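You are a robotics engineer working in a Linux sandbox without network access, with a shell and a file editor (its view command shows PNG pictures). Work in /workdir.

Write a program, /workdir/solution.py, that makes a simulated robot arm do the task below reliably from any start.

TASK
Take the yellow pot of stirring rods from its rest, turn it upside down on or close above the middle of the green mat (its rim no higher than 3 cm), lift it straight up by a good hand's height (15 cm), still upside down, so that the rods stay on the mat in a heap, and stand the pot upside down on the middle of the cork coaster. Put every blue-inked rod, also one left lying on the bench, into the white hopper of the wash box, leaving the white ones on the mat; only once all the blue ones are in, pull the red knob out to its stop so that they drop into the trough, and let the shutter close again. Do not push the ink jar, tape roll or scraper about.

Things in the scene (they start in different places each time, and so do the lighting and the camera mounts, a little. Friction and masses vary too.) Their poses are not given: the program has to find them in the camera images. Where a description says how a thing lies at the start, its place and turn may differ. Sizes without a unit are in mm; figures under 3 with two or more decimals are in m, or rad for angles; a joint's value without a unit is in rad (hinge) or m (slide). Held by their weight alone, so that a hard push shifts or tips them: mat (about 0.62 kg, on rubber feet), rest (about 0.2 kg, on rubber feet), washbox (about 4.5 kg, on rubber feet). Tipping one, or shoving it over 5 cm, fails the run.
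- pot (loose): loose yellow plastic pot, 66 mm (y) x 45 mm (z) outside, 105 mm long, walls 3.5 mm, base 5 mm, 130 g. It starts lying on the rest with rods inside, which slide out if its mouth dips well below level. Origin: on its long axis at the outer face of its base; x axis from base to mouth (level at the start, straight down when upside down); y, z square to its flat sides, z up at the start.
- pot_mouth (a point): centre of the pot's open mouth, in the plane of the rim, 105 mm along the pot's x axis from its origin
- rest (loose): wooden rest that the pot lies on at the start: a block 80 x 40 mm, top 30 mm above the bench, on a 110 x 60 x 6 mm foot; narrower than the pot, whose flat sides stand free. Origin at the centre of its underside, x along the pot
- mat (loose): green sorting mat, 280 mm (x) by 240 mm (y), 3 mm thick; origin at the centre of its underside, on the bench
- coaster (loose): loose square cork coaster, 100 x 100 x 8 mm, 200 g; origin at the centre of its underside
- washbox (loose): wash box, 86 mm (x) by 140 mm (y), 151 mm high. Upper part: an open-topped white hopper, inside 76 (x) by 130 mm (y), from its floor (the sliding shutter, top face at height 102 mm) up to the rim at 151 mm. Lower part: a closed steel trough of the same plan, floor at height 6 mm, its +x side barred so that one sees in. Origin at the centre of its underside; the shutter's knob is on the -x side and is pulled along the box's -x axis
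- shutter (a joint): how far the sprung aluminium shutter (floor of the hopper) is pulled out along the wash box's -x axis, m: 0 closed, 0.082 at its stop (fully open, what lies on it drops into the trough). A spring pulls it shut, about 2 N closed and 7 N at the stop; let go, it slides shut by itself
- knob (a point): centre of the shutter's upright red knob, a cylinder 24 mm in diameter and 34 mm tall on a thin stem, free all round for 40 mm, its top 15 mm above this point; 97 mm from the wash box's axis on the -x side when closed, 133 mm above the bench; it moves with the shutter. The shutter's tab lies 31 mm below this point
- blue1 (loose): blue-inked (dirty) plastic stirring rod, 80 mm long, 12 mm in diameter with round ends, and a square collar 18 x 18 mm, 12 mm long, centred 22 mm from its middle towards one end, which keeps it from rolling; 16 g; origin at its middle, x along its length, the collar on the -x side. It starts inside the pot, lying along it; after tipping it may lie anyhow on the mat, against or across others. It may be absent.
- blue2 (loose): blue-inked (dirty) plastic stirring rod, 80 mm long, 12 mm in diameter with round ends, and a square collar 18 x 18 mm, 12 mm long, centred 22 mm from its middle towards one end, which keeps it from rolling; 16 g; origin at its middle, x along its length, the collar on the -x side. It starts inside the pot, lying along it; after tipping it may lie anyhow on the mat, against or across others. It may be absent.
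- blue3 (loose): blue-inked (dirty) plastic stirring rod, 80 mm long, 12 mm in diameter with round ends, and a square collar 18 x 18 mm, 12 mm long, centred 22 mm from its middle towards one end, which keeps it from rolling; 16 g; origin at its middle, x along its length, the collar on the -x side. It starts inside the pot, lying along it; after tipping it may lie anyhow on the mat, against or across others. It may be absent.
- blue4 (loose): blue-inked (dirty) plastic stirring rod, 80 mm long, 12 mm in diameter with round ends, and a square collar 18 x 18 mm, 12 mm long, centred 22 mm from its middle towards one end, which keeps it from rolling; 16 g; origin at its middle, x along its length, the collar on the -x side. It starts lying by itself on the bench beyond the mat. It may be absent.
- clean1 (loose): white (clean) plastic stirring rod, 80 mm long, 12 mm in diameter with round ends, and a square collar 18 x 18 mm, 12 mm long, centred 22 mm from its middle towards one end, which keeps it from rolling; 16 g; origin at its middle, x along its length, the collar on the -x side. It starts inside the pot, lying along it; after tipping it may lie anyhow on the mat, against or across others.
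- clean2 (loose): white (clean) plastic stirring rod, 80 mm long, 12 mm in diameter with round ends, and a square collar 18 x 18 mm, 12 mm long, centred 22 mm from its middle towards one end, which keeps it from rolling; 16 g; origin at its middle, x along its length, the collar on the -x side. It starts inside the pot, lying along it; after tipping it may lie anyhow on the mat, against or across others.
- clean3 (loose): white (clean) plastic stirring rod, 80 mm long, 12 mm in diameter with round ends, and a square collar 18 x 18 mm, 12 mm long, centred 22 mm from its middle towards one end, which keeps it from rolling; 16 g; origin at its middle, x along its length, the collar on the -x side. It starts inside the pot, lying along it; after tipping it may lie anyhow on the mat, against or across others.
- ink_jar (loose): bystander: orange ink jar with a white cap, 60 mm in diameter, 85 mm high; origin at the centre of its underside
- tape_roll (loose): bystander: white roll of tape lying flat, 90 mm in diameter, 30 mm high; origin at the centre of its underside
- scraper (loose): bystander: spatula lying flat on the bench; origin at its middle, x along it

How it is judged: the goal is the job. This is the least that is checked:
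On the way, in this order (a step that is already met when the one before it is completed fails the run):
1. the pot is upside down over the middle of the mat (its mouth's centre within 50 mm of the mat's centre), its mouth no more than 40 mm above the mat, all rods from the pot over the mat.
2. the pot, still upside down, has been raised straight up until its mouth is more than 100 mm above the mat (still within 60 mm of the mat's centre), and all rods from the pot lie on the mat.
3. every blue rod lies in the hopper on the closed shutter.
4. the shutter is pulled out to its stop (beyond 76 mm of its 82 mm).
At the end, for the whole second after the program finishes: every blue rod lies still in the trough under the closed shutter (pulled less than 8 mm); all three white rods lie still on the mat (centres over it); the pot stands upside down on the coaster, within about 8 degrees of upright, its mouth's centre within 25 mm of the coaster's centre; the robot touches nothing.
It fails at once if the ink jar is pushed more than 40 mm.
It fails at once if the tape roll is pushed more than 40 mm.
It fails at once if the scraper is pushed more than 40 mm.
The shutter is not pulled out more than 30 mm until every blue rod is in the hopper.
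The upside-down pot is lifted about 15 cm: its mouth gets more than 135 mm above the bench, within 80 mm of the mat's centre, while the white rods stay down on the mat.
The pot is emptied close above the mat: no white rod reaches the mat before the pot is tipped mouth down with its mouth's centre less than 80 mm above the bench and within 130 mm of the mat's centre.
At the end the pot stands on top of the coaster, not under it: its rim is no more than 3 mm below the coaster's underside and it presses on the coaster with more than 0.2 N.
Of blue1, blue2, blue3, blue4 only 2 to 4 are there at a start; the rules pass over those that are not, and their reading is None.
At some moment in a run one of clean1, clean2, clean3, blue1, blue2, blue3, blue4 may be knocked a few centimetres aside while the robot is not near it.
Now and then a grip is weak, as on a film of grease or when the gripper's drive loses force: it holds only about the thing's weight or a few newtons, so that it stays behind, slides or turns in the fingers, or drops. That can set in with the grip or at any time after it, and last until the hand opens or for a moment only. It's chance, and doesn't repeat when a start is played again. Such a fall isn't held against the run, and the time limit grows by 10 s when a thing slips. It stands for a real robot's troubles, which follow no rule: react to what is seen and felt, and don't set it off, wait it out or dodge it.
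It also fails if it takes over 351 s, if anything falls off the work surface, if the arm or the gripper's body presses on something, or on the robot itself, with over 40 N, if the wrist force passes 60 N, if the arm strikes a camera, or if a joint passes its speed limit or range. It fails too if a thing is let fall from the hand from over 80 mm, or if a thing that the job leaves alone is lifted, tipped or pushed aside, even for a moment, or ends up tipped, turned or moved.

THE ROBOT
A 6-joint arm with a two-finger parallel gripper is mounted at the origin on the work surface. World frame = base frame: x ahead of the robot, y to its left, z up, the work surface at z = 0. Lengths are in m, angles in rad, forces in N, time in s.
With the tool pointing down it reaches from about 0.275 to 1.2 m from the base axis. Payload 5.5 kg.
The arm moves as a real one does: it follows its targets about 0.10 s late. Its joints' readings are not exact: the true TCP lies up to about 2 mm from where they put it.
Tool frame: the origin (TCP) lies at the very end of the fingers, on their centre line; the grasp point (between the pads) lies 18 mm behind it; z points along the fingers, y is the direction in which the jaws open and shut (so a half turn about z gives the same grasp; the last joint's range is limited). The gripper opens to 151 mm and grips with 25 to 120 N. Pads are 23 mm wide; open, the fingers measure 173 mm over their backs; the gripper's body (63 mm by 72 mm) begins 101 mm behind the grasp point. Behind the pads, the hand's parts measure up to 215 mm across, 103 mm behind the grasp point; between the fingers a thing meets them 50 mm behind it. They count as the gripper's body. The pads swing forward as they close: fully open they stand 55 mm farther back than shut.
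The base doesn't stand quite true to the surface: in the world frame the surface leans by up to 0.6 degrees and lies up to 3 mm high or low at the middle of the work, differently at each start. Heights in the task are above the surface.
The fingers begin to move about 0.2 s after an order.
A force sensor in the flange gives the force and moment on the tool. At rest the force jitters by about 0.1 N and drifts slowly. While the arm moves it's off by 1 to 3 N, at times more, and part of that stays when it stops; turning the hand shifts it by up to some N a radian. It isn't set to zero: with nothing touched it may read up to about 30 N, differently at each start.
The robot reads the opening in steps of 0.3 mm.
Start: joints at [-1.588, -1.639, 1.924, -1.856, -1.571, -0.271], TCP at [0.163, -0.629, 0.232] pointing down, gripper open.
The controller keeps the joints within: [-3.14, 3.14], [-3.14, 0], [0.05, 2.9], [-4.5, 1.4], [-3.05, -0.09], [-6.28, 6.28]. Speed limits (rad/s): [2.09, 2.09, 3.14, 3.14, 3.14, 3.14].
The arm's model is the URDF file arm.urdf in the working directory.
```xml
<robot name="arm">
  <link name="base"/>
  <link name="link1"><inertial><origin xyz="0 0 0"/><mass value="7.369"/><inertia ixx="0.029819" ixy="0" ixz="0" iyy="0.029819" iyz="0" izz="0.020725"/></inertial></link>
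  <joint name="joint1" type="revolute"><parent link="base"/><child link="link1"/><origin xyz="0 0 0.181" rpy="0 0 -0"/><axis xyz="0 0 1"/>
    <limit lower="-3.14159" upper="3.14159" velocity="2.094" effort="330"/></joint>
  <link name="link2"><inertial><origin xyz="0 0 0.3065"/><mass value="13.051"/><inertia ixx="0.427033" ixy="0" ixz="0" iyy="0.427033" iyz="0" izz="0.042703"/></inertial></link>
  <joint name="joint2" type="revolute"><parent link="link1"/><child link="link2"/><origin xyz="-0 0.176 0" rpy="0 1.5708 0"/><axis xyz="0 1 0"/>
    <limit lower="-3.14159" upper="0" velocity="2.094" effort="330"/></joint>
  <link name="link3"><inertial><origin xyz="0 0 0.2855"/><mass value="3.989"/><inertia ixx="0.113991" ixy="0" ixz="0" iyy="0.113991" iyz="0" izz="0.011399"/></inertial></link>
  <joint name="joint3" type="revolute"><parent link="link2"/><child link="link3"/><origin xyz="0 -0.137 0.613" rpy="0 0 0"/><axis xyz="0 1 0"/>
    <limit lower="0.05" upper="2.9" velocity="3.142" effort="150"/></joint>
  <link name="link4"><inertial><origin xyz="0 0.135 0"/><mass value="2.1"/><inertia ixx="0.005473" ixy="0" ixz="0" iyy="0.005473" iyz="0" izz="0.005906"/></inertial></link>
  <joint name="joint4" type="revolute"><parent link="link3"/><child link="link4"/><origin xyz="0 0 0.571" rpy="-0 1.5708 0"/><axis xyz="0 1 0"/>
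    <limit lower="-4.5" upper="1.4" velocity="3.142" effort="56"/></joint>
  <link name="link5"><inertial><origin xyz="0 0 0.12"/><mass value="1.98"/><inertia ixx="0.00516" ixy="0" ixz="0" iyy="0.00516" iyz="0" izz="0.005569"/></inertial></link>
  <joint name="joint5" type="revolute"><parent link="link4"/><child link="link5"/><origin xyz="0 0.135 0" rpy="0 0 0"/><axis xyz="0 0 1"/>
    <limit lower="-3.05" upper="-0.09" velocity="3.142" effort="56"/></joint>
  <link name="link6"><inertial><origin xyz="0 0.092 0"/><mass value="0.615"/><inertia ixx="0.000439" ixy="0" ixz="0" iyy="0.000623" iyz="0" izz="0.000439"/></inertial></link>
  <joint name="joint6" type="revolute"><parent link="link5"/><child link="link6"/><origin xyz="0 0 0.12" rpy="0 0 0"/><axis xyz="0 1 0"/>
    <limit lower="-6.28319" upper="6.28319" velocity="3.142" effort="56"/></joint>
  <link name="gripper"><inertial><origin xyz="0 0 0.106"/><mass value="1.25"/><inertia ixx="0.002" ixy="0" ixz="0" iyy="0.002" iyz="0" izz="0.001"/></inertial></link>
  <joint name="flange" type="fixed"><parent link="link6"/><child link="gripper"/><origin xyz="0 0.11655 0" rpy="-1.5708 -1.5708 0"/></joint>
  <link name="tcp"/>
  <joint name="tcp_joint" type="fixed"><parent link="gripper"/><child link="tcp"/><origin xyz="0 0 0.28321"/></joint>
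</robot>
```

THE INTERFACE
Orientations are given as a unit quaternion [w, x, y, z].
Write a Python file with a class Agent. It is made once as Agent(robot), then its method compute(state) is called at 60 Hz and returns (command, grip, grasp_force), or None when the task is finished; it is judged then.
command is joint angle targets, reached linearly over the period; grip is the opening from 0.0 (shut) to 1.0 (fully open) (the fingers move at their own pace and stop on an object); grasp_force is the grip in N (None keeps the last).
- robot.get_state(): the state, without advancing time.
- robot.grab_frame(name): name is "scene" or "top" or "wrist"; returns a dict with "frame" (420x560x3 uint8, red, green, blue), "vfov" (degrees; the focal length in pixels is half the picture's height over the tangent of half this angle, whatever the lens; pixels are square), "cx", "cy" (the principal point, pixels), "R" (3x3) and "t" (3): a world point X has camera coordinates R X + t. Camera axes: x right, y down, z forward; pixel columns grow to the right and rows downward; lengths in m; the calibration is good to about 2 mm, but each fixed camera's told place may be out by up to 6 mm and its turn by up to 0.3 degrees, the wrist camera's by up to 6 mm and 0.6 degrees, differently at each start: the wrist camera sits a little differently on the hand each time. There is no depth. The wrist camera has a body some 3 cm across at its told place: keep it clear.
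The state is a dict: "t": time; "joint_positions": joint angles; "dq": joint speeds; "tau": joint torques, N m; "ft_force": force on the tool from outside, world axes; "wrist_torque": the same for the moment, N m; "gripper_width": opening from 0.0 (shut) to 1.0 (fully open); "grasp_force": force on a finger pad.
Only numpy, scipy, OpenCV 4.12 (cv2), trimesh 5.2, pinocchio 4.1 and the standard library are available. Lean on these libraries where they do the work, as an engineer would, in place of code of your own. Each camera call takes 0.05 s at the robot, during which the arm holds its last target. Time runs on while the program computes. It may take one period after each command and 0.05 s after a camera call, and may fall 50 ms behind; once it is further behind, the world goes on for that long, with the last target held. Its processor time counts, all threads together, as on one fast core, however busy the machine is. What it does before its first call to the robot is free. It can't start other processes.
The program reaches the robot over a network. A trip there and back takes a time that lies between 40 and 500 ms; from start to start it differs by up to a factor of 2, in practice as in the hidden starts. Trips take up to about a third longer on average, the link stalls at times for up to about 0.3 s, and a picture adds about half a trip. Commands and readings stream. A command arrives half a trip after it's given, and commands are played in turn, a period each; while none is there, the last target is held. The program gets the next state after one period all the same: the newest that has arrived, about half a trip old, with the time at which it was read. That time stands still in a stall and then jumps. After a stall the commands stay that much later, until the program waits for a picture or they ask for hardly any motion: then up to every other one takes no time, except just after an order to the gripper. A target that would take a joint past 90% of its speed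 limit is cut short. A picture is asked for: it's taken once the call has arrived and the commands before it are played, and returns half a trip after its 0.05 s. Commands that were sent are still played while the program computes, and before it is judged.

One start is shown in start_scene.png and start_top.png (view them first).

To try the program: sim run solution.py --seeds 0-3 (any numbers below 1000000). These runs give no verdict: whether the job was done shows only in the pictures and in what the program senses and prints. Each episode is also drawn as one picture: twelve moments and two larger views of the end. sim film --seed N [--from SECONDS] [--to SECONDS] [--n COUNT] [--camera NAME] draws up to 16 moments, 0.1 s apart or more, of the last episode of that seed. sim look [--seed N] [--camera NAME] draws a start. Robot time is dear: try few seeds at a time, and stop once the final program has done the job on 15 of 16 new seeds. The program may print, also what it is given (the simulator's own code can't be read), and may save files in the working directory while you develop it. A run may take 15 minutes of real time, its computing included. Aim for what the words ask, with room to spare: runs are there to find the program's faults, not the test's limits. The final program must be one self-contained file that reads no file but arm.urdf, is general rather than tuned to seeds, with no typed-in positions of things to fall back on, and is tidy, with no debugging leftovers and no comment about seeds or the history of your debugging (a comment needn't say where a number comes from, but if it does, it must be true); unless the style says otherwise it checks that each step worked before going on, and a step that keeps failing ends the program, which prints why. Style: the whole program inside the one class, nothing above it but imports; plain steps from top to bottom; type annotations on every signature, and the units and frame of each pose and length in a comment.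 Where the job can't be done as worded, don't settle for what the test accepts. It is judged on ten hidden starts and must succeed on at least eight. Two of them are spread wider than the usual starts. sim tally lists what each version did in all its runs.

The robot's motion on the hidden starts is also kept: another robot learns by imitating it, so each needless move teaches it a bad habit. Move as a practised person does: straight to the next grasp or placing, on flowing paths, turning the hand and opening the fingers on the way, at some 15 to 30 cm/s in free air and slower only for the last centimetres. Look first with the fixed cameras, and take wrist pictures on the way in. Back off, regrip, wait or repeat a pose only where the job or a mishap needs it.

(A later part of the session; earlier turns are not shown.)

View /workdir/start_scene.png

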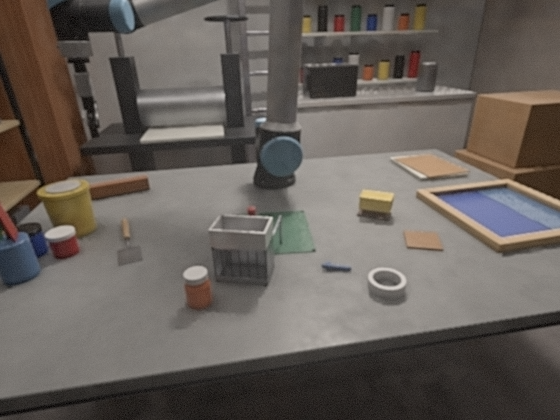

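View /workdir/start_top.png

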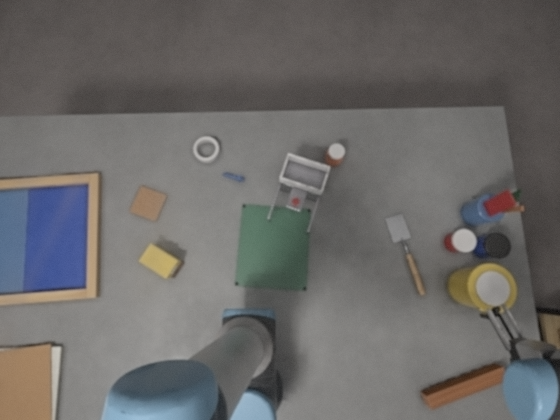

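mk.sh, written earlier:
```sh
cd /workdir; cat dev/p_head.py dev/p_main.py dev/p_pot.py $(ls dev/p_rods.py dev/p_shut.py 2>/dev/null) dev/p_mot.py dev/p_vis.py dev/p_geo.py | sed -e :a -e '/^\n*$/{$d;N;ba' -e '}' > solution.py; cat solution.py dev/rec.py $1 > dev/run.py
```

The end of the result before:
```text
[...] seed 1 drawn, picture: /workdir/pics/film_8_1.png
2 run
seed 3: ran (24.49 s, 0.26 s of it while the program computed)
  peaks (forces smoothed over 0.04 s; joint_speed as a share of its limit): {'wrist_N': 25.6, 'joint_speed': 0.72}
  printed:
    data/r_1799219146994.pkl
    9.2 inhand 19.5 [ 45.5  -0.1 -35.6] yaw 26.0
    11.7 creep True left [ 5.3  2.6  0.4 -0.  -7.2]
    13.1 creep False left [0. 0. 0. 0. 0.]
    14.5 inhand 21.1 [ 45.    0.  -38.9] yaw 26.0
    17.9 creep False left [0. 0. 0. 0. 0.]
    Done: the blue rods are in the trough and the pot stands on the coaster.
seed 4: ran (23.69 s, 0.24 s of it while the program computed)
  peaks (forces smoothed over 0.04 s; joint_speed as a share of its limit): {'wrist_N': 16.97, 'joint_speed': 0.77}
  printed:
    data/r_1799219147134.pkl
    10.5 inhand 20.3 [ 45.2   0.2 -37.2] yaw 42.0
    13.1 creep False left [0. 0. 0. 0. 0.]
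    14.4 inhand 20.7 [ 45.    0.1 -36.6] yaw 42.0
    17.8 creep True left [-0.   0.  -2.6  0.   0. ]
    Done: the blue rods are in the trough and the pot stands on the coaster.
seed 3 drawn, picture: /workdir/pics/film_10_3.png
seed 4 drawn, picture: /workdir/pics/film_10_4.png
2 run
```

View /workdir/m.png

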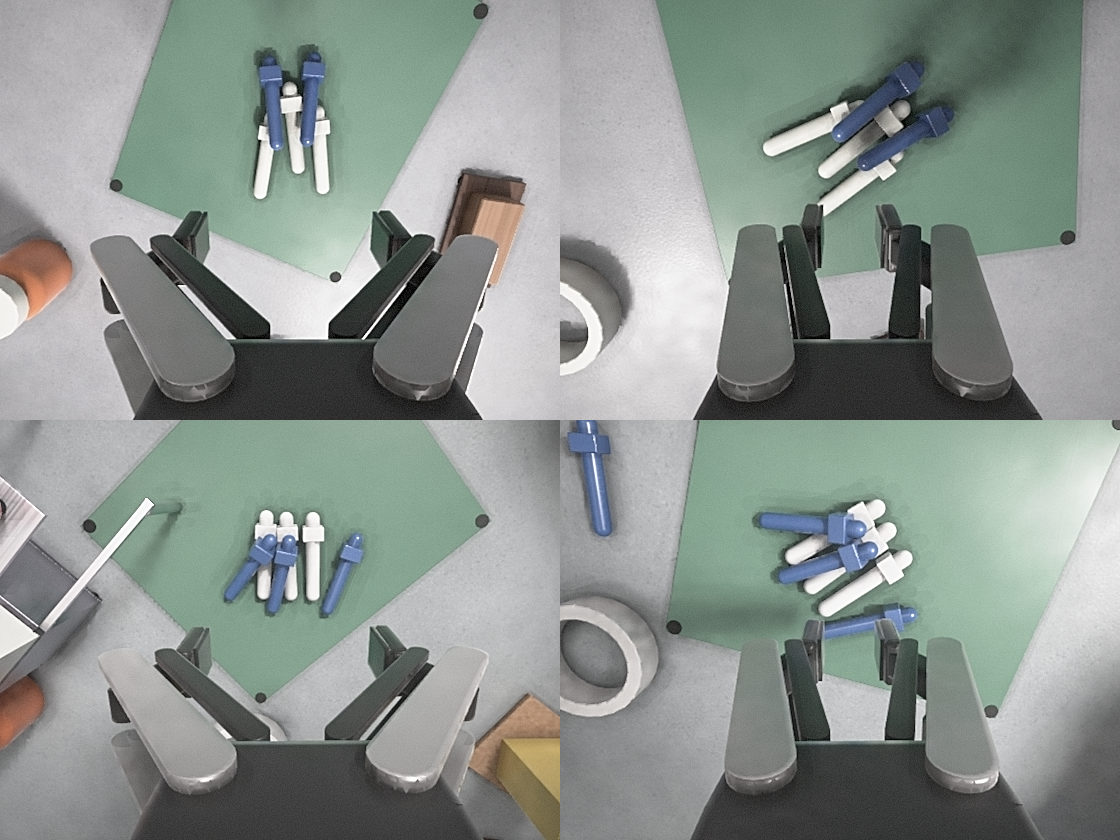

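```bash
cd /workdir; sed -i "s/f'data\/r_{_tm.time()\*1000:.0f}.pkl'/f'data\/r_{_tm.time():.0f}_{__import__(\"secrets\").token_hex(2)}.pkl'/" dev/rec.py; grep secrets dev/rec.py; python - <<'E'
import sys; sys.path.insert(0,'dev')
from k import *
for fn in glob.glob('data/r_*')+glob.glob('data/old/r_*'):
    S,F=load(fn)
    if len(F)<5: continue
    c=F[4]['ctx']; P=c['places']; b=c['bench']; print(fn,np.degrees(b[:2]),'mat',P['mat'][:3,3],'pot',P['pot'][:3,3],'pot-bench',P['pot'][2,3]-.0525-P['pot'][:2,3]@b[:2]-b[2],'co',P['coaster'][:3,3],'jar',P['jar'][:2,3], c['camera_error']['wrist'][:3,3]*1e3)
sheet([cv2.imread(f'pics/film_{n}.png')[675:,:600] for n in('8_0','8_1')],2,rgb=False)
E
python dev/fl.py data/r_1799219146994.pkl 16.6 18.2 5
```

View /workdir/m.png

```text
        s.out=open(f'data/r_{_tm.time():.0f}_{__import__("secrets").token_hex(2)}.pkl','wb'); print(s.out.name)
data/r_1799219147134.pkl [-0.2706  0.0112] mat [ 0.4149 -0.0753  0.0059] pot [0.5274 0.3503 0.0552] pot-bench -0.002775190473087703 co [0.4215 0.2796 0.0059] jar [-0.0304 -0.0253] [-0.8481  2.8152 -4.2457]
data/r_1799219146994.pkl [-0.0871  0.3022] mat [ 0.491   0.004  -0.0007] pot [0.4696 0.2082 0.0506] pot-bench -0.0022874577721462203 co [0.5104 0.4006 0.0013] jar [ 0.7357 -0.1462] [-1.3831  0.0235  2.5631]
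data/old/r_1799218866823.pkl [ 0.0289 -0.099 ] mat [ 0.5854 -0.0774 -0.0025] pot [0.4719 0.2559 0.0542] pot-bench 0.004841587262965992 co [ 0.3733  0.358  -0.0034] jar [ 0.7909 -0.1278] [ 3.3533 -2.3392  0.0576]
data/old/r_1799218866598.pkl [ 0.129  -0.1528] mat [ 0.4458 -0.1127 -0.0011] pot [0.4783 0.1876 0.0548] pot-bench 0.004179761537448896 co [ 0.3463  0.3154 -0.0025] jar [-0.0191  0.0223] [-1.0289 -4.2152 -2.0134]
16.64 [492.4 391.9  73.1] [ 26. -69.] | [487.3 352.3 129.3] -69.0 [ 6.3 -2.4 -0.7] 65.4 43.6 ['move', 'command']
16.73 [492.4 391.9  66.7] [ 26. -69.] | [489.9 371.8 121.6] -69.0 [ 7.5 -1.8 -0.4] 65.4 43.6 ['move', 'command']
16.79 [492.4 391.9  63.6] [ 26. -69.] | [491.3 382.9 113.4] -69.0 [ 7.7  0.2 -1. ] 65.4 43.6 ['move', 'command']
16.89 [492.4 391.9  62.5] [ 26. -69.] | [492.2 390.6  97.3] -69.0 [ 6.7 -0.5 -2.5] 65.4 43.6 ['move', 'command']
16.98 [492.4 391.9  62.3] [ 26. -69.] | [492.3 391.8  83.5] -69.0 [ 7.3 -1.8 -2.5] 65.4 43.6 ['move', 'command']
17.05 [492.4 391.9  61.7] [ 26. -69.] | [492.2 391.9  73.8] -69.0 [ 7.4 -2.1 -2.4] 65.4 43.6 ['creep', 'command']
17.14 [492.4 391.9  60.9] [ 26. -69.] | [492.2 391.9  66.7] -69.0 [ 7.5 -2.1 -3.5] 65.4 43.6 ['creep', 'command']
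17.22 [492.4 391.9  60.1] [ 26. -69.] | [492.2 391.9  63.8] -69.0 [ 7.5 -2.5 -2.2] 65.4 43.6 ['creep', 'command']
17.30 [492.4 391.9  59.2] [ 26. -69.] | [492.3 391.9  62.5] -69.0 [ 7.4 -2.7 -2.1] 65.4 43.6 ['creep', 'command']
17.38 [492.4 391.9  58.4] [ 26. -69.] | [492.3 391.9  61.9] -69.0 [ 7.2 -2.7 -1.7] 65.4 43.6 ['creep', 'command']
17.48 [492.4 391.9  57.6] [ 26. -69.] | [492.4 391.9  61. ] -69.0 [ 7.2 -2.6 -1.8] 65.4 43.6 ['creep', 'command']
17.55 [492.4 391.9  56.8] [ 26. -69.] | [492.4 391.9  60.3] -69.0 [ 7.  -2.7 -1.9] 65.4 43.6 ['creep', 'command']
17.64 [492.4 391.9  56. ] [ 26. -69.] | [492.4 391.9  59.4] -69.0 [ 7.3 -2.4 -1.8] 65.4 43.6 ['creep', 'command']
17.73 [492.4 391.9  55.1] [ 26. -69.] | [492.4 391.9  58.6] -69.0 [ 7.7 -2.6 -1.6] 65.4 43.6 ['creep', 'command']
17.80 [492.4 391.9  54.3] [ 26. -69.] | [492.4 391.9  57.9] -69.0 [ 7.3 -2.4 -1.5] 65.4 43.6 ['creep', 'command']
17.89 [492.4 391.9  53.5] [ 26. -69.] | [492.4 391.9  56.9] -69.0 [ 7.1 -2.5 -1.8] 65.4 43.6 ['creep', 'command']
17.98 [492.4 391.9  53.3] [ 26. -69.] | [492.4 391.9  56.1] -69.0 [ 7.4 -2.4 -1.7] 65.4 43.6 ['stand_pot_on_coaster', 'open_fingers']
18.05 [492.4 391.9  53.3] [ 26. -69.] | [492.4 391.9  55.6] -69.0 [ 9.4 -1.7  6.4] 65.4 43.9 ['stand_pot_on_coaster', 'open_fingers']
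18.14 [492.4 391.9  53.3] [ 26. -69.] | [492.4 391.9  55.4] -69.0 [11.7 -0.9 15.3] 65.4 44.3 ['stand_pot_on_coaster', 'open_fingers']
```

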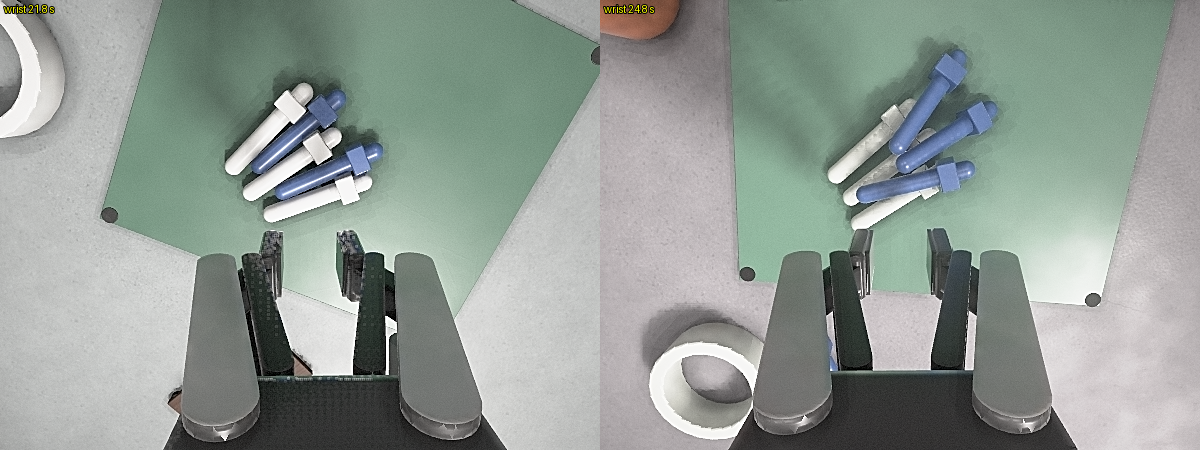

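```bash
cd /workdir; cat > dev/p_rodsee.py <<'E'
    # ------------------------------------------------------------------ seeing rods

    def floor_height(self, place: np.ndarray) -> Any:
        """World z (m) of the mat's top where a place is over the mat, else of the bench."""
        on_mat = self.inside_mat(place) > 0
        return self.bench_height(place) + on_mat * self.MAT[1, 2]

    def inside_mat(self, place: np.ndarray) -> Any:
        """How far (m) one or more places are inside the mat's edge, seen from above."""
        local = self.apply(np.linalg.inv(self.places["mat"]), place)
        return (self.MAT[1, :2] - np.abs(local[..., :2])).min(-1)

    def rod_colours(self, view: SimpleNamespace) -> dict[str, np.ndarray]:
        """For each colour of rod: 1 where a pixel has it, 0 if it may hide such a rod, else -1."""
        red, green, blue = cv2.split(view.rgb)
        value = view.hsv[..., 2]
        mat = np.zeros_like(view.hidden)
        outline = self.project(view, self.apply(self.places["mat"], self.corners(self.MAT)))
        cv2.fillConvexPoly(mat, cv2.convexHull(np.int32(outline)), 1)
        blueness = np.clip((blue - np.maximum(green, 1.15 * red)) / (value + 20) / 0.07 - 0.5, 0, 1)
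        greenness = (green - (red + blue) / 2) / (value + 20)
        level = np.median(value[(mat > 0) & (greenness > 0.08)]) if mat.any() else 128.0
        bench = cv2.medianBlur(np.uint8(value), 61)
        whiteness = np.clip(3 - greenness / 0.04, 0, 1) * np.clip(3 - view.hsv[..., 1] / 0.08, 0, 1)
        whiteness *= np.clip(np.where(mat, 5 * value / level - 3, 8 * value / (bench + 1.0) - 8.8), 0, 1)
        whiteness *= 1 - blueness
        seen = 1 - view.hidden
        other = 1 - np.minimum(blueness + whiteness, 1)
        return {"blue": np.float32(seen * (blueness - other)),
                "white": np.float32(seen * (whiteness - other))}

    def rod_guesses(self, view: SimpleNamespace, evidence: np.ndarray, around: np.ndarray,
                    height: float) -> list[np.ndarray]:
        """Rough rods, flat at `height` (world z) near `around`: stripes of `evidence`, best first."""
        steps = np.arange(-75, 76) * 0.002
        grid = np.dstack(np.meshgrid(steps, steps, [0.0]))
        yaws = np.radians(np.arange(0, 180, 6))
        grids = np.array([self.apply(self.placement([*around[:2], height], [0, 0, yaw]), grid[::75, ::75]) for yaw in yaws])
        responses = []
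        for corners in grids:
            warp = cv2.getPerspectiveTransform(np.float32([[0, 0], [150, 0], [0, 150], [150, 150]]),
                                               np.float32(self.project(view, corners[::2, ::2].reshape(4, 3))))
            plan = cv2.warpPerspective(evidence, warp, (151, 151), flags=cv2.INTER_LINEAR | cv2.WARP_INVERSE_MAP)
            responses.append(1.5 * cv2.blur(plan, (39, 5)) - 0.5 * cv2.blur(np.maximum(plan, 0), (39, 11)))
        responses = np.array(responses)
        peaks = (responses == maximum_filter(responses, (3, 5, 11))) & (responses > 0.25)
        guesses = []
        for turn, row, column in np.argwhere(peaks)[np.argsort(-responses[peaks])[:10]]:
            middle = self.apply(self.placement([*around[:2], height], [0, 0, yaws[turn]]), grid[row, column])
            guesses += [middle + way * np.outer(self.ROD_ENDS, self.heading(yaws[turn])) for way in (1, -1)]
        return guesses

    def rod_points(self, rods: np.ndarray, along: np.ndarray) -> np.ndarray:
        """World points on the axes of rods, `along` (m) from their middles."""
        part = (along - self.ROD_ENDS[0]) / np.ptp(self.ROD_ENDS)
        return rods[..., :1, :] + part[:, None] * (rods[..., 1:, :] - rods[..., :1, :])

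    def rod_match(self, view: SimpleNamespace, layers: np.ndarray, rods: np.ndarray) -> np.ndarray:
        """How well each rod fits a view whose `layers` are red, green, blue and the evidence."""
        shaft = np.array([-0.032, -0.009, -0.002, 0.005, 0.012, 0.019, 0.026, 0.033])
        caps = np.array([-0.8, 0.0, 0.8])
        # The outline: place along the axis, distance from the axis, and outward direction.
        along = np.r_[shaft, shaft, [0.034] * 3, [-0.034] * 3]
        angle = np.r_[[np.pi / 2] * 8, [-np.pi / 2] * 8, caps, caps + np.pi]
        axis = self.rod_points(rods, np.r_[along, -0.025, -0.019, -0.025, -0.019])
        angle = np.r_[angle, np.pi / 2, np.pi / 2, -np.pi / 2, -np.pi / 2]
        pixels = self.project(view, axis)
        scale = view.focal / ((axis - view.camera[:3, 3]) @ view.camera[:3, 2])
        way = pixels[:, 7] - pixels[:, 0]
        angle = angle + np.arctan2(way[:, 1], way[:, 0])[:, None]
        outward = np.stack([np.cos(angle), np.sin(angle)], -1) * scale[..., None]
        radii = np.array([0.003, 0.0053, 0.0067, 0.0085])
        values = self.sample(layers, pixels[:, :, None] + outward[:, :, None] * radii[:, None])
        inside, outside = values[:, :-4, 0, 3], np.maximum(values[:, :-4, 3, 3], 0)
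        contrast = np.linalg.norm(values[:, :-4, 1, :3] - values[:, :-4, 2, :3], axis=-1)
        edge = np.maximum(inside, 0) * contrast / (contrast + 40)
        collar = (values[:, -4:, 2, 3] + values[:, -4:, 3, 3]).mean(1) / 2
        return (0.5 * inside + np.minimum(inside, 0) + 1.5 * edge - 0.2 * outside).mean(1) + 0.12 * collar

    def refine_rod(self, views: Sequence[SimpleNamespace], layers: Sequence[np.ndarray],
                   rod: np.ndarray, floor: float, rounds: int, step: float) -> tuple[np.ndarray, float]:
        """Search near a rod, in steps of about `step` (m), for the one that best fits the views."""
        eye, lowest = views[-1].camera[:3, 3], floor + np.array([0.009, 0.006])
        random, best = np.random.default_rng(0), -np.inf
        for size in step * np.geomspace(1, 0.25, rounds):
            shifts = random.normal(size=(64, 2, 3)) * (random.random((64, 2, 3)) < 0.5) * size
            shifts[::2, 1], shifts[0] = shifts[::2, 0], 0
            rises = np.maximum(3 * shifts[..., 2], lowest - rod[:, 2])
            rods = rod + shifts * [1, 1, 0] + rises[..., None] * (eye - rod) / (eye - rod)[:, 2:]
            ways = rods[:, 1:] - rods[:, :1]
            ways *= np.ptp(self.ROD_ENDS) / np.linalg.norm(ways, axis=2, keepdims=True)
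            rods = rods.mean(1, keepdims=True) + ways * [[-0.5], [0.5]]
            scores = np.mean([self.rod_match(*seen, rods) for seen in zip(views, layers)], 0)
            scores -= 1.5 * np.abs(rods[..., 2] - lowest).mean(1)
            rod, best = rods[scores.argmax()], scores.max()
        return rod, best

    def find_rods(self, views: Sequence[SimpleNamespace], around: np.ndarray) -> list[SimpleNamespace]:
        """The rods near a place, from one or two wrist views between which they have not moved."""
        found, floor = [], around[2]
        colours = [self.rod_colours(view) for view in views]
        for colour, most in (("blue", 4), ("white", 3)):
            layers = [np.dstack([view.rgb, seen[colour]]) for view, seen in zip(views, colours)]
            guesses = self.rod_guesses(views[-1], colours[-1][colour], around, floor + 0.012)
            tries = [self.refine_rod(views[-1:], layers[-1:], rod, floor, 3, 0.003) for rod in guesses]
            rods = np.array([rod for rod, _ in tries])
            for _ in range(min(most, len(rods))):
                scores = self.rod_match(views[-1], layers[-1], rods)
                if scores.max() < 0.12:
                    break
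                rod = rods[scores.argmax()]
                eye = views[-1].camera[:3, 3]
                rises = np.dstack(np.meshgrid(*[np.arange(-0.008, 0.025, 0.004)] * 2)).reshape(-1, 2, 1)
                raised = rod + rises * (eye - rod) / (eye - rod)[:, 2:]
                if len(views) > 1:
                    rod = raised[self.rod_match(views[0], layers[0], raised).argmax()]
                rod, score = self.refine_rod(views, layers, rod, floor, 10, 0.0015)
                found.append(SimpleNamespace(colour=colour, ends=rod, score=score))
                centres, radii = self.rod_balls(rod)
                for view, layer in zip(views, layers):
                    covered = np.zeros_like(view.hidden)
                    self.paint(view, covered, centres, radii + 0.001)
                    layer[covered > 0, 3] = 0
        return found

    def rod_balls(self, rod: np.ndarray) -> tuple[np.ndarray, np.ndarray]:
        """World centres and radii (m) of balls that fill a rod and its collar."""
        along = np.linspace(-0.034, 0.034, 18)
        return self.rod_points(rod, along), np.where(np.abs(along + 0.022) < 0.003, 0.0115, 0.006)

E
python - <<'E'
import re
s=open('/workdir/dev/p_head.py').read()
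s=s.replace("from scipy.optimize","from scipy.ndimage import maximum_filter\nfrom scipy.optimize")
s=s.replace("    POT_LEAN","    ROD_ENDS = np.array([-0.022, 0.034])  # m along a rod: its collar, the centre of its far end\n    POT_LEAN")
open('/workdir/dev/p_head.py','w').write(s)
s=open('/workdir/dev/p_vis.py').read()
s=s.replace("cv2.INTER_LINEAR, borderValue=outside)","cv2.INTER_LINEAR, borderValue=[outside] * 4)")
open('/workdir/dev/p_vis.py','w').write(s)
E
sed -i 's#dev/p_rods.py dev/p_shut.py#dev/p_rods.py dev/p_shut.py dev/p_rodsee.py#' dev/mk.sh; sh dev/mk.sh dev/x_heap.py
cat > dev/t3.py <<'E'
import sys; sys.path.insert(0,'.')
from k import *
import solution,time
class R:
    def grab_frame(s,n): return s.f
a=solution.Agent(R())
def V(f):
    a.robot.f=f; a.pose=f['p']; a.state=f['st']
    if 'ctx' in f: a.__dict__.update(f['ctx'])
    return a.look(f['name'])
def rodpic(v,rods,img=None,c=None):
    sets=[]
    for r in rods:
        sph=np.random.default_rng(0).normal(size=(200,3)); sph/=np.linalg.norm(sph,axis=1)[:,None]
        sets+=[np.vstack([p+.006*sph for p in a.rod_points(r.ends,np.array([-.034,.034]))]), r.ends[0]+.002*sph]
    u=a.project(v,c).astype(int); x=int(np.clip(u[0]-110,0,340)); y=int(np.clip(u[1]-100,0,220))
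    return draw(a,v,sets,img,k=2,crop=(x,y,x+220,y+200))
def test(fs,ims):
    vs=[V(f) for f in fs]; c=a.apply(a.places['mat'],np.array([0,0,.003]))
    t=time.time(); rods=a.find_rods(vs,c); print('time',round(time.time()-t,2))
    for r in rods: print('  ',r.colour,round(r.score,2),((r.ends[:,2]-c[2])*1e3).round(1),(r.ends[:,:2]*1e3).round(1).ravel())
    c=np.mean([r.ends.mean(0) for r in rods],0)
    ims+=[rodpic(vs[0],rods,c=c),rodpic(vs[-1],rods,c=c),rodpic(vs[-1],[],a.rod_colours(vs[-1])['blue']/2+.5,c),rodpic(vs[-1],[],a.rod_colours(vs[-1])['white']/2+.5,c)]
if __name__=='__main__':
    ims=[]
    for fn in ['data/old/r_1799218866598.pkl','data/r_1799219146994.pkl','data/r_1799219147134.pkl']:
        S,F=load(fn); test([f for f in F if f['name']=='wrist'][-2:],ims)
    S,F=load(glob.glob('data/p1*')[0]); a.camera_error['wrist']=a.placement(np.array([3.5584,-2.3585,-.069])/1e3,np.radians([.2273,-.0147,.3539])); a.places['mat']=a.placement([.58582,-.07745,-.0007],np.radians([.087,.608,7.7]))
    for ij in ((18,23),(26,22)): test([F[i] for i in ij],ims)
    sheet(ims,4)
E
python dev/t3.py
```

View /workdir/m.png

```text
time 0.45
   blue 1.4 [10.5  8. ] [ 455.8 -129.8  500.9  -96.6]
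   blue 1.11 [11.4 11.2] [449.3 -30.7 501.9 -49.8]
   blue 1.09 [9. 6.] [ 504.  -166.6  527.3 -115.8]
   white 1.84 [9.  6.5] [ 481.8 -136.5  517.7  -93.5]
   white 1.81 [ 9.  11.7] [448.  -70.2 503.9 -68.5]
   white 1.79 [9.  6.5] [ 455.5 -110.   502.4  -79.6]
time 0.4
   blue 1.38 [ 9.  22.9] [476.7 -18.  523.   10.4]
   blue 1.37 [10.8 25.7] [459.7  11.3 509.7  31.6]
   white 1.43 [9.8 6. ] [519.6   0.4 572.9  17.2]
   white 1.29 [9. 6.] [497.5  38.7 545.6  67.2]
   white 0.56 [27.  6.] [609.7  59.3 620.9 110. ]
time 0.46
   blue 1.48 [28.  6.] [433.3 -59.9 478.4 -35.1]
   blue 1.26 [28.2  6. ] [444.5 -75.7 495.8 -71.5]
   blue 0.99 [9. 6.] [394.7 -15.5 446.2   6.5]
   blue 0.03 [ 9.  33.8] [ 612.3  -78.2  616.9 -128.2]
   white 1.78 [9. 6.] [405.5 -52.6 446.2 -14.3]
   white 0.41 [9. 6.] [ 286.2 -100.3  273.8 -154.8]
   white 0.37 [ 9.  10.1] [ 333.5 -134.9  285.5 -163.7]
time 0.46
   blue 1.35 [30.4  6. ] [585.  -38.3 621.7  -3.6]
   blue 1.26 [29.   7.1] [598.2 -53.2 641.2 -24.8]
   blue 1.15 [28.9  6.1] [610.  -67.3 656.  -45. ]
   white 1.48 [9. 6.] [581.9 -32.4 612.8  14.3]
   white 1.07 [9. 6.] [596.6 -47.  636.5  -7.8]
   white 0.97 [9. 6.] [609.7 -64.5 653.5 -29.7]
time 0.41
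   blue 1.29 [29.6  6.2] [584.8 -38.4 621.5  -3.2]
   blue 1.26 [28.5  6.2] [598.1 -53.5 640.7 -24.8]
   blue 1.16 [29.1  6.1] [609.9 -67.9 655.3 -44.5]
   white 1.22 [9. 6.] [581.5 -31.9 612.7  14.5]
   white 1.02 [9. 6.] [597.7 -47.8 636.5  -7.4]
   white 0.88 [9. 6.] [609.1 -63.3 653.6 -29.5]
```

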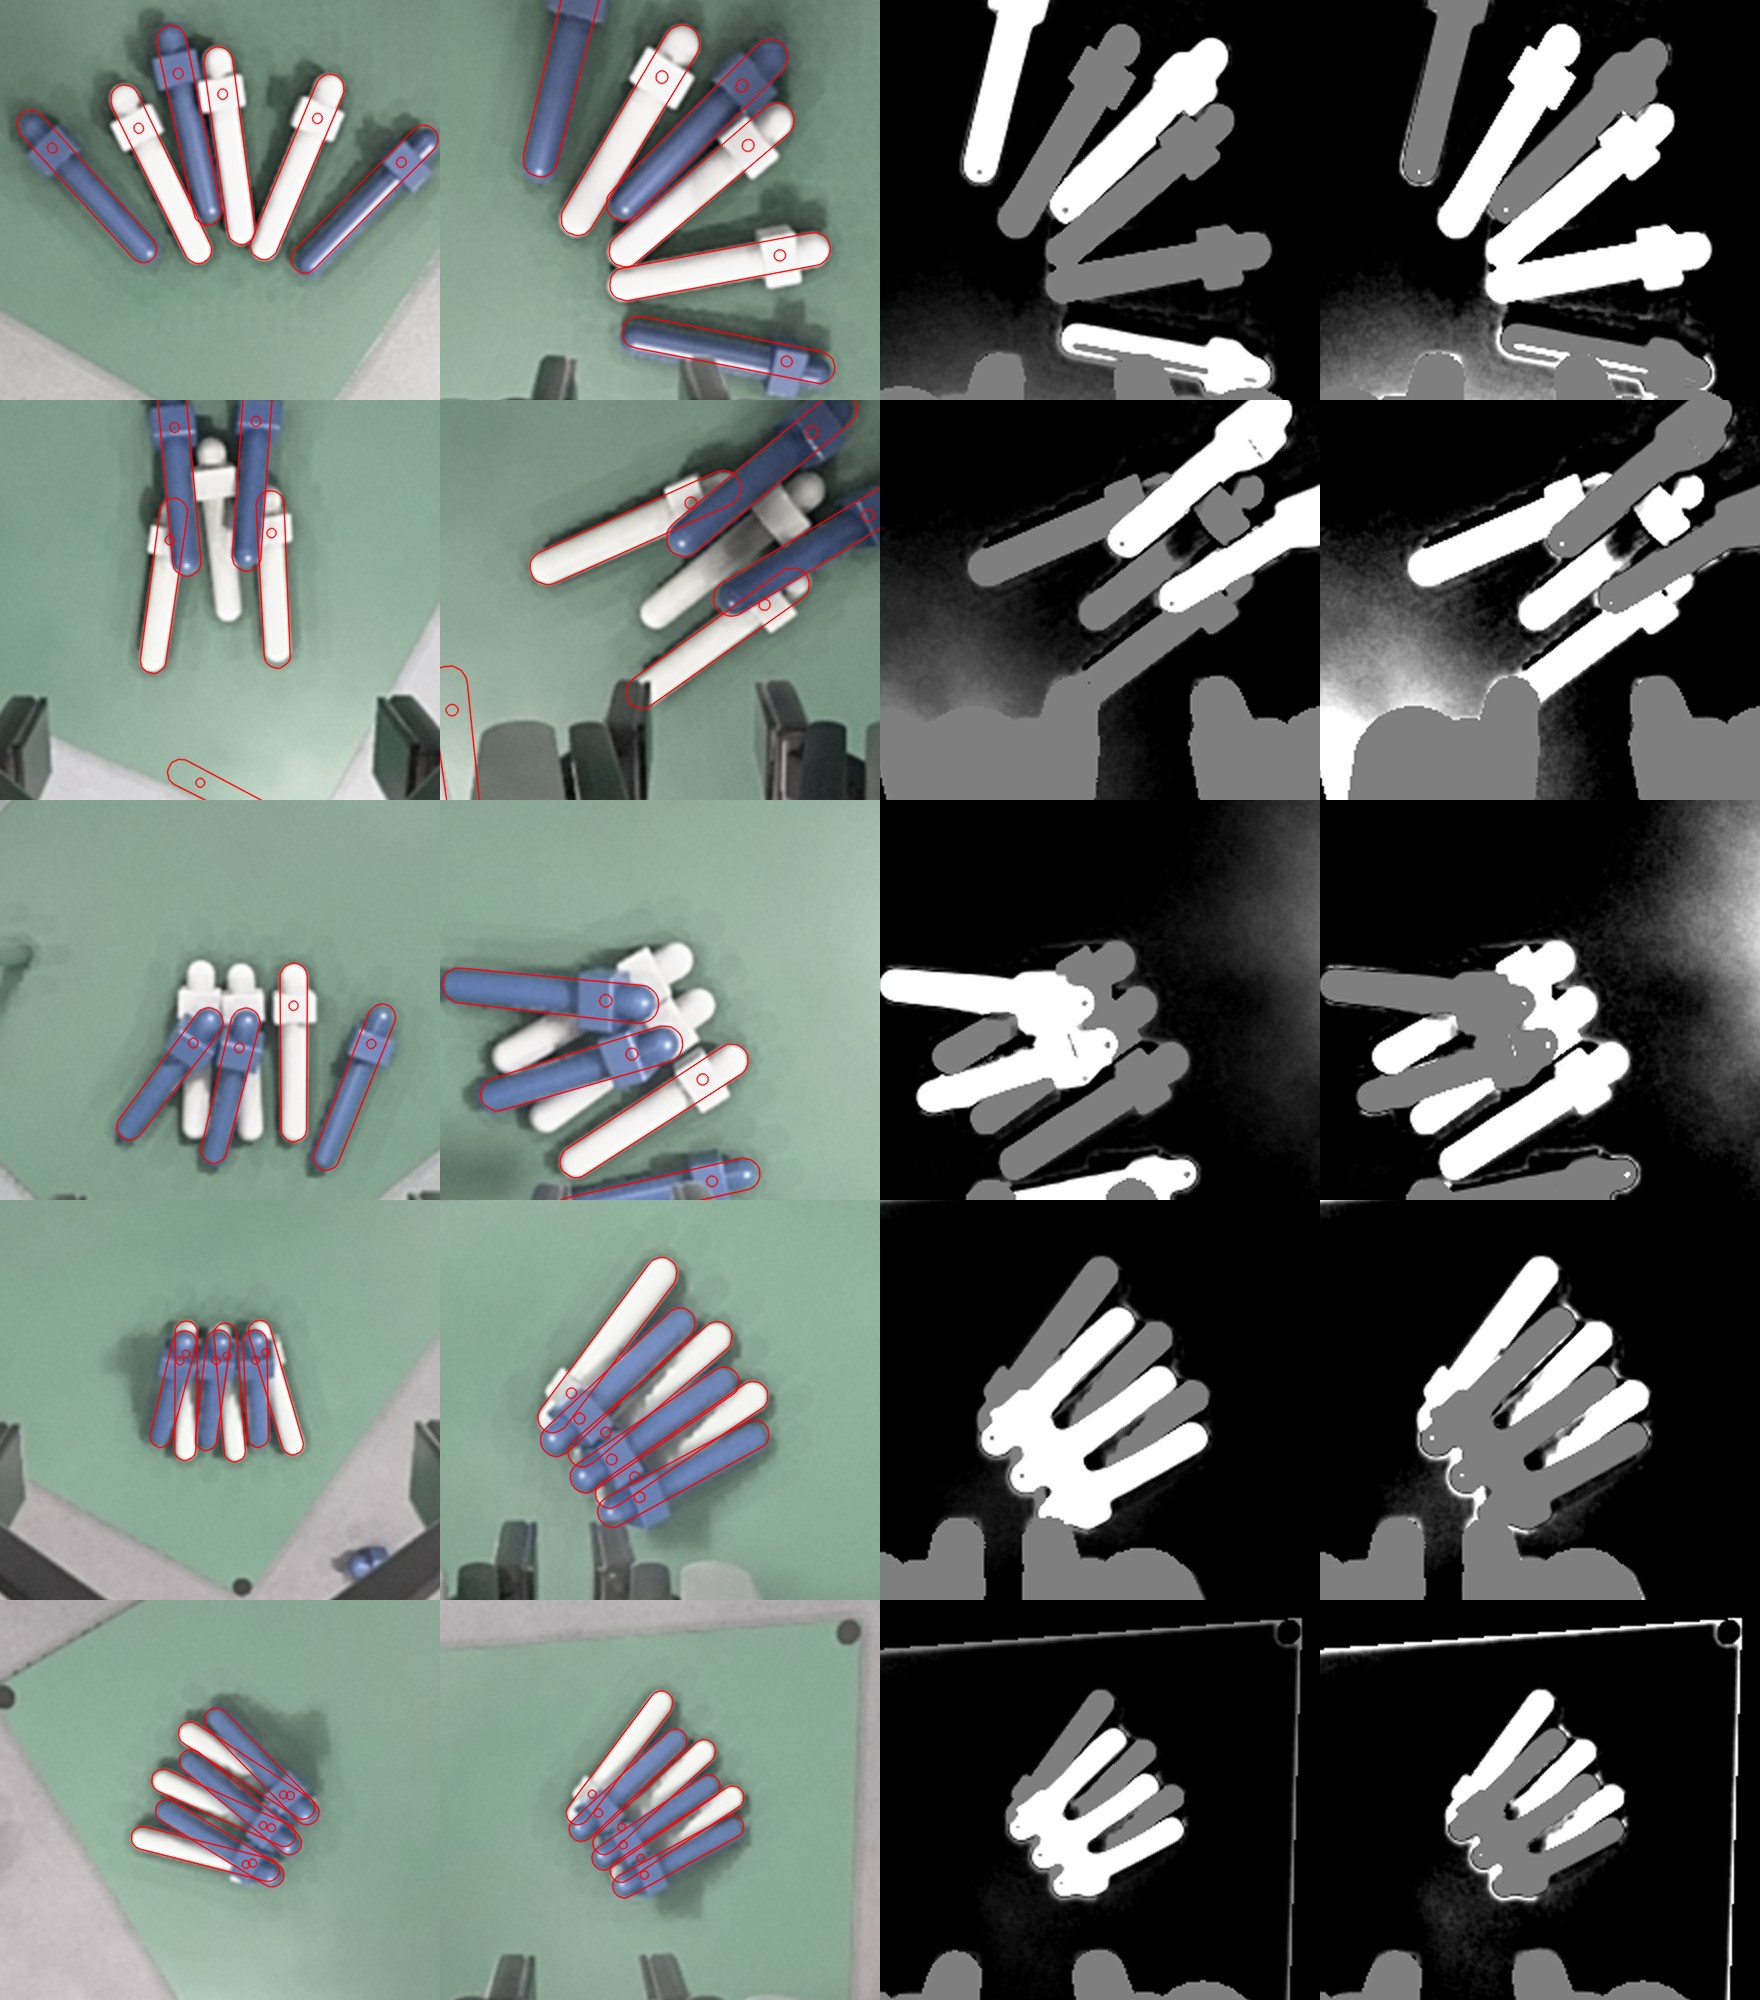

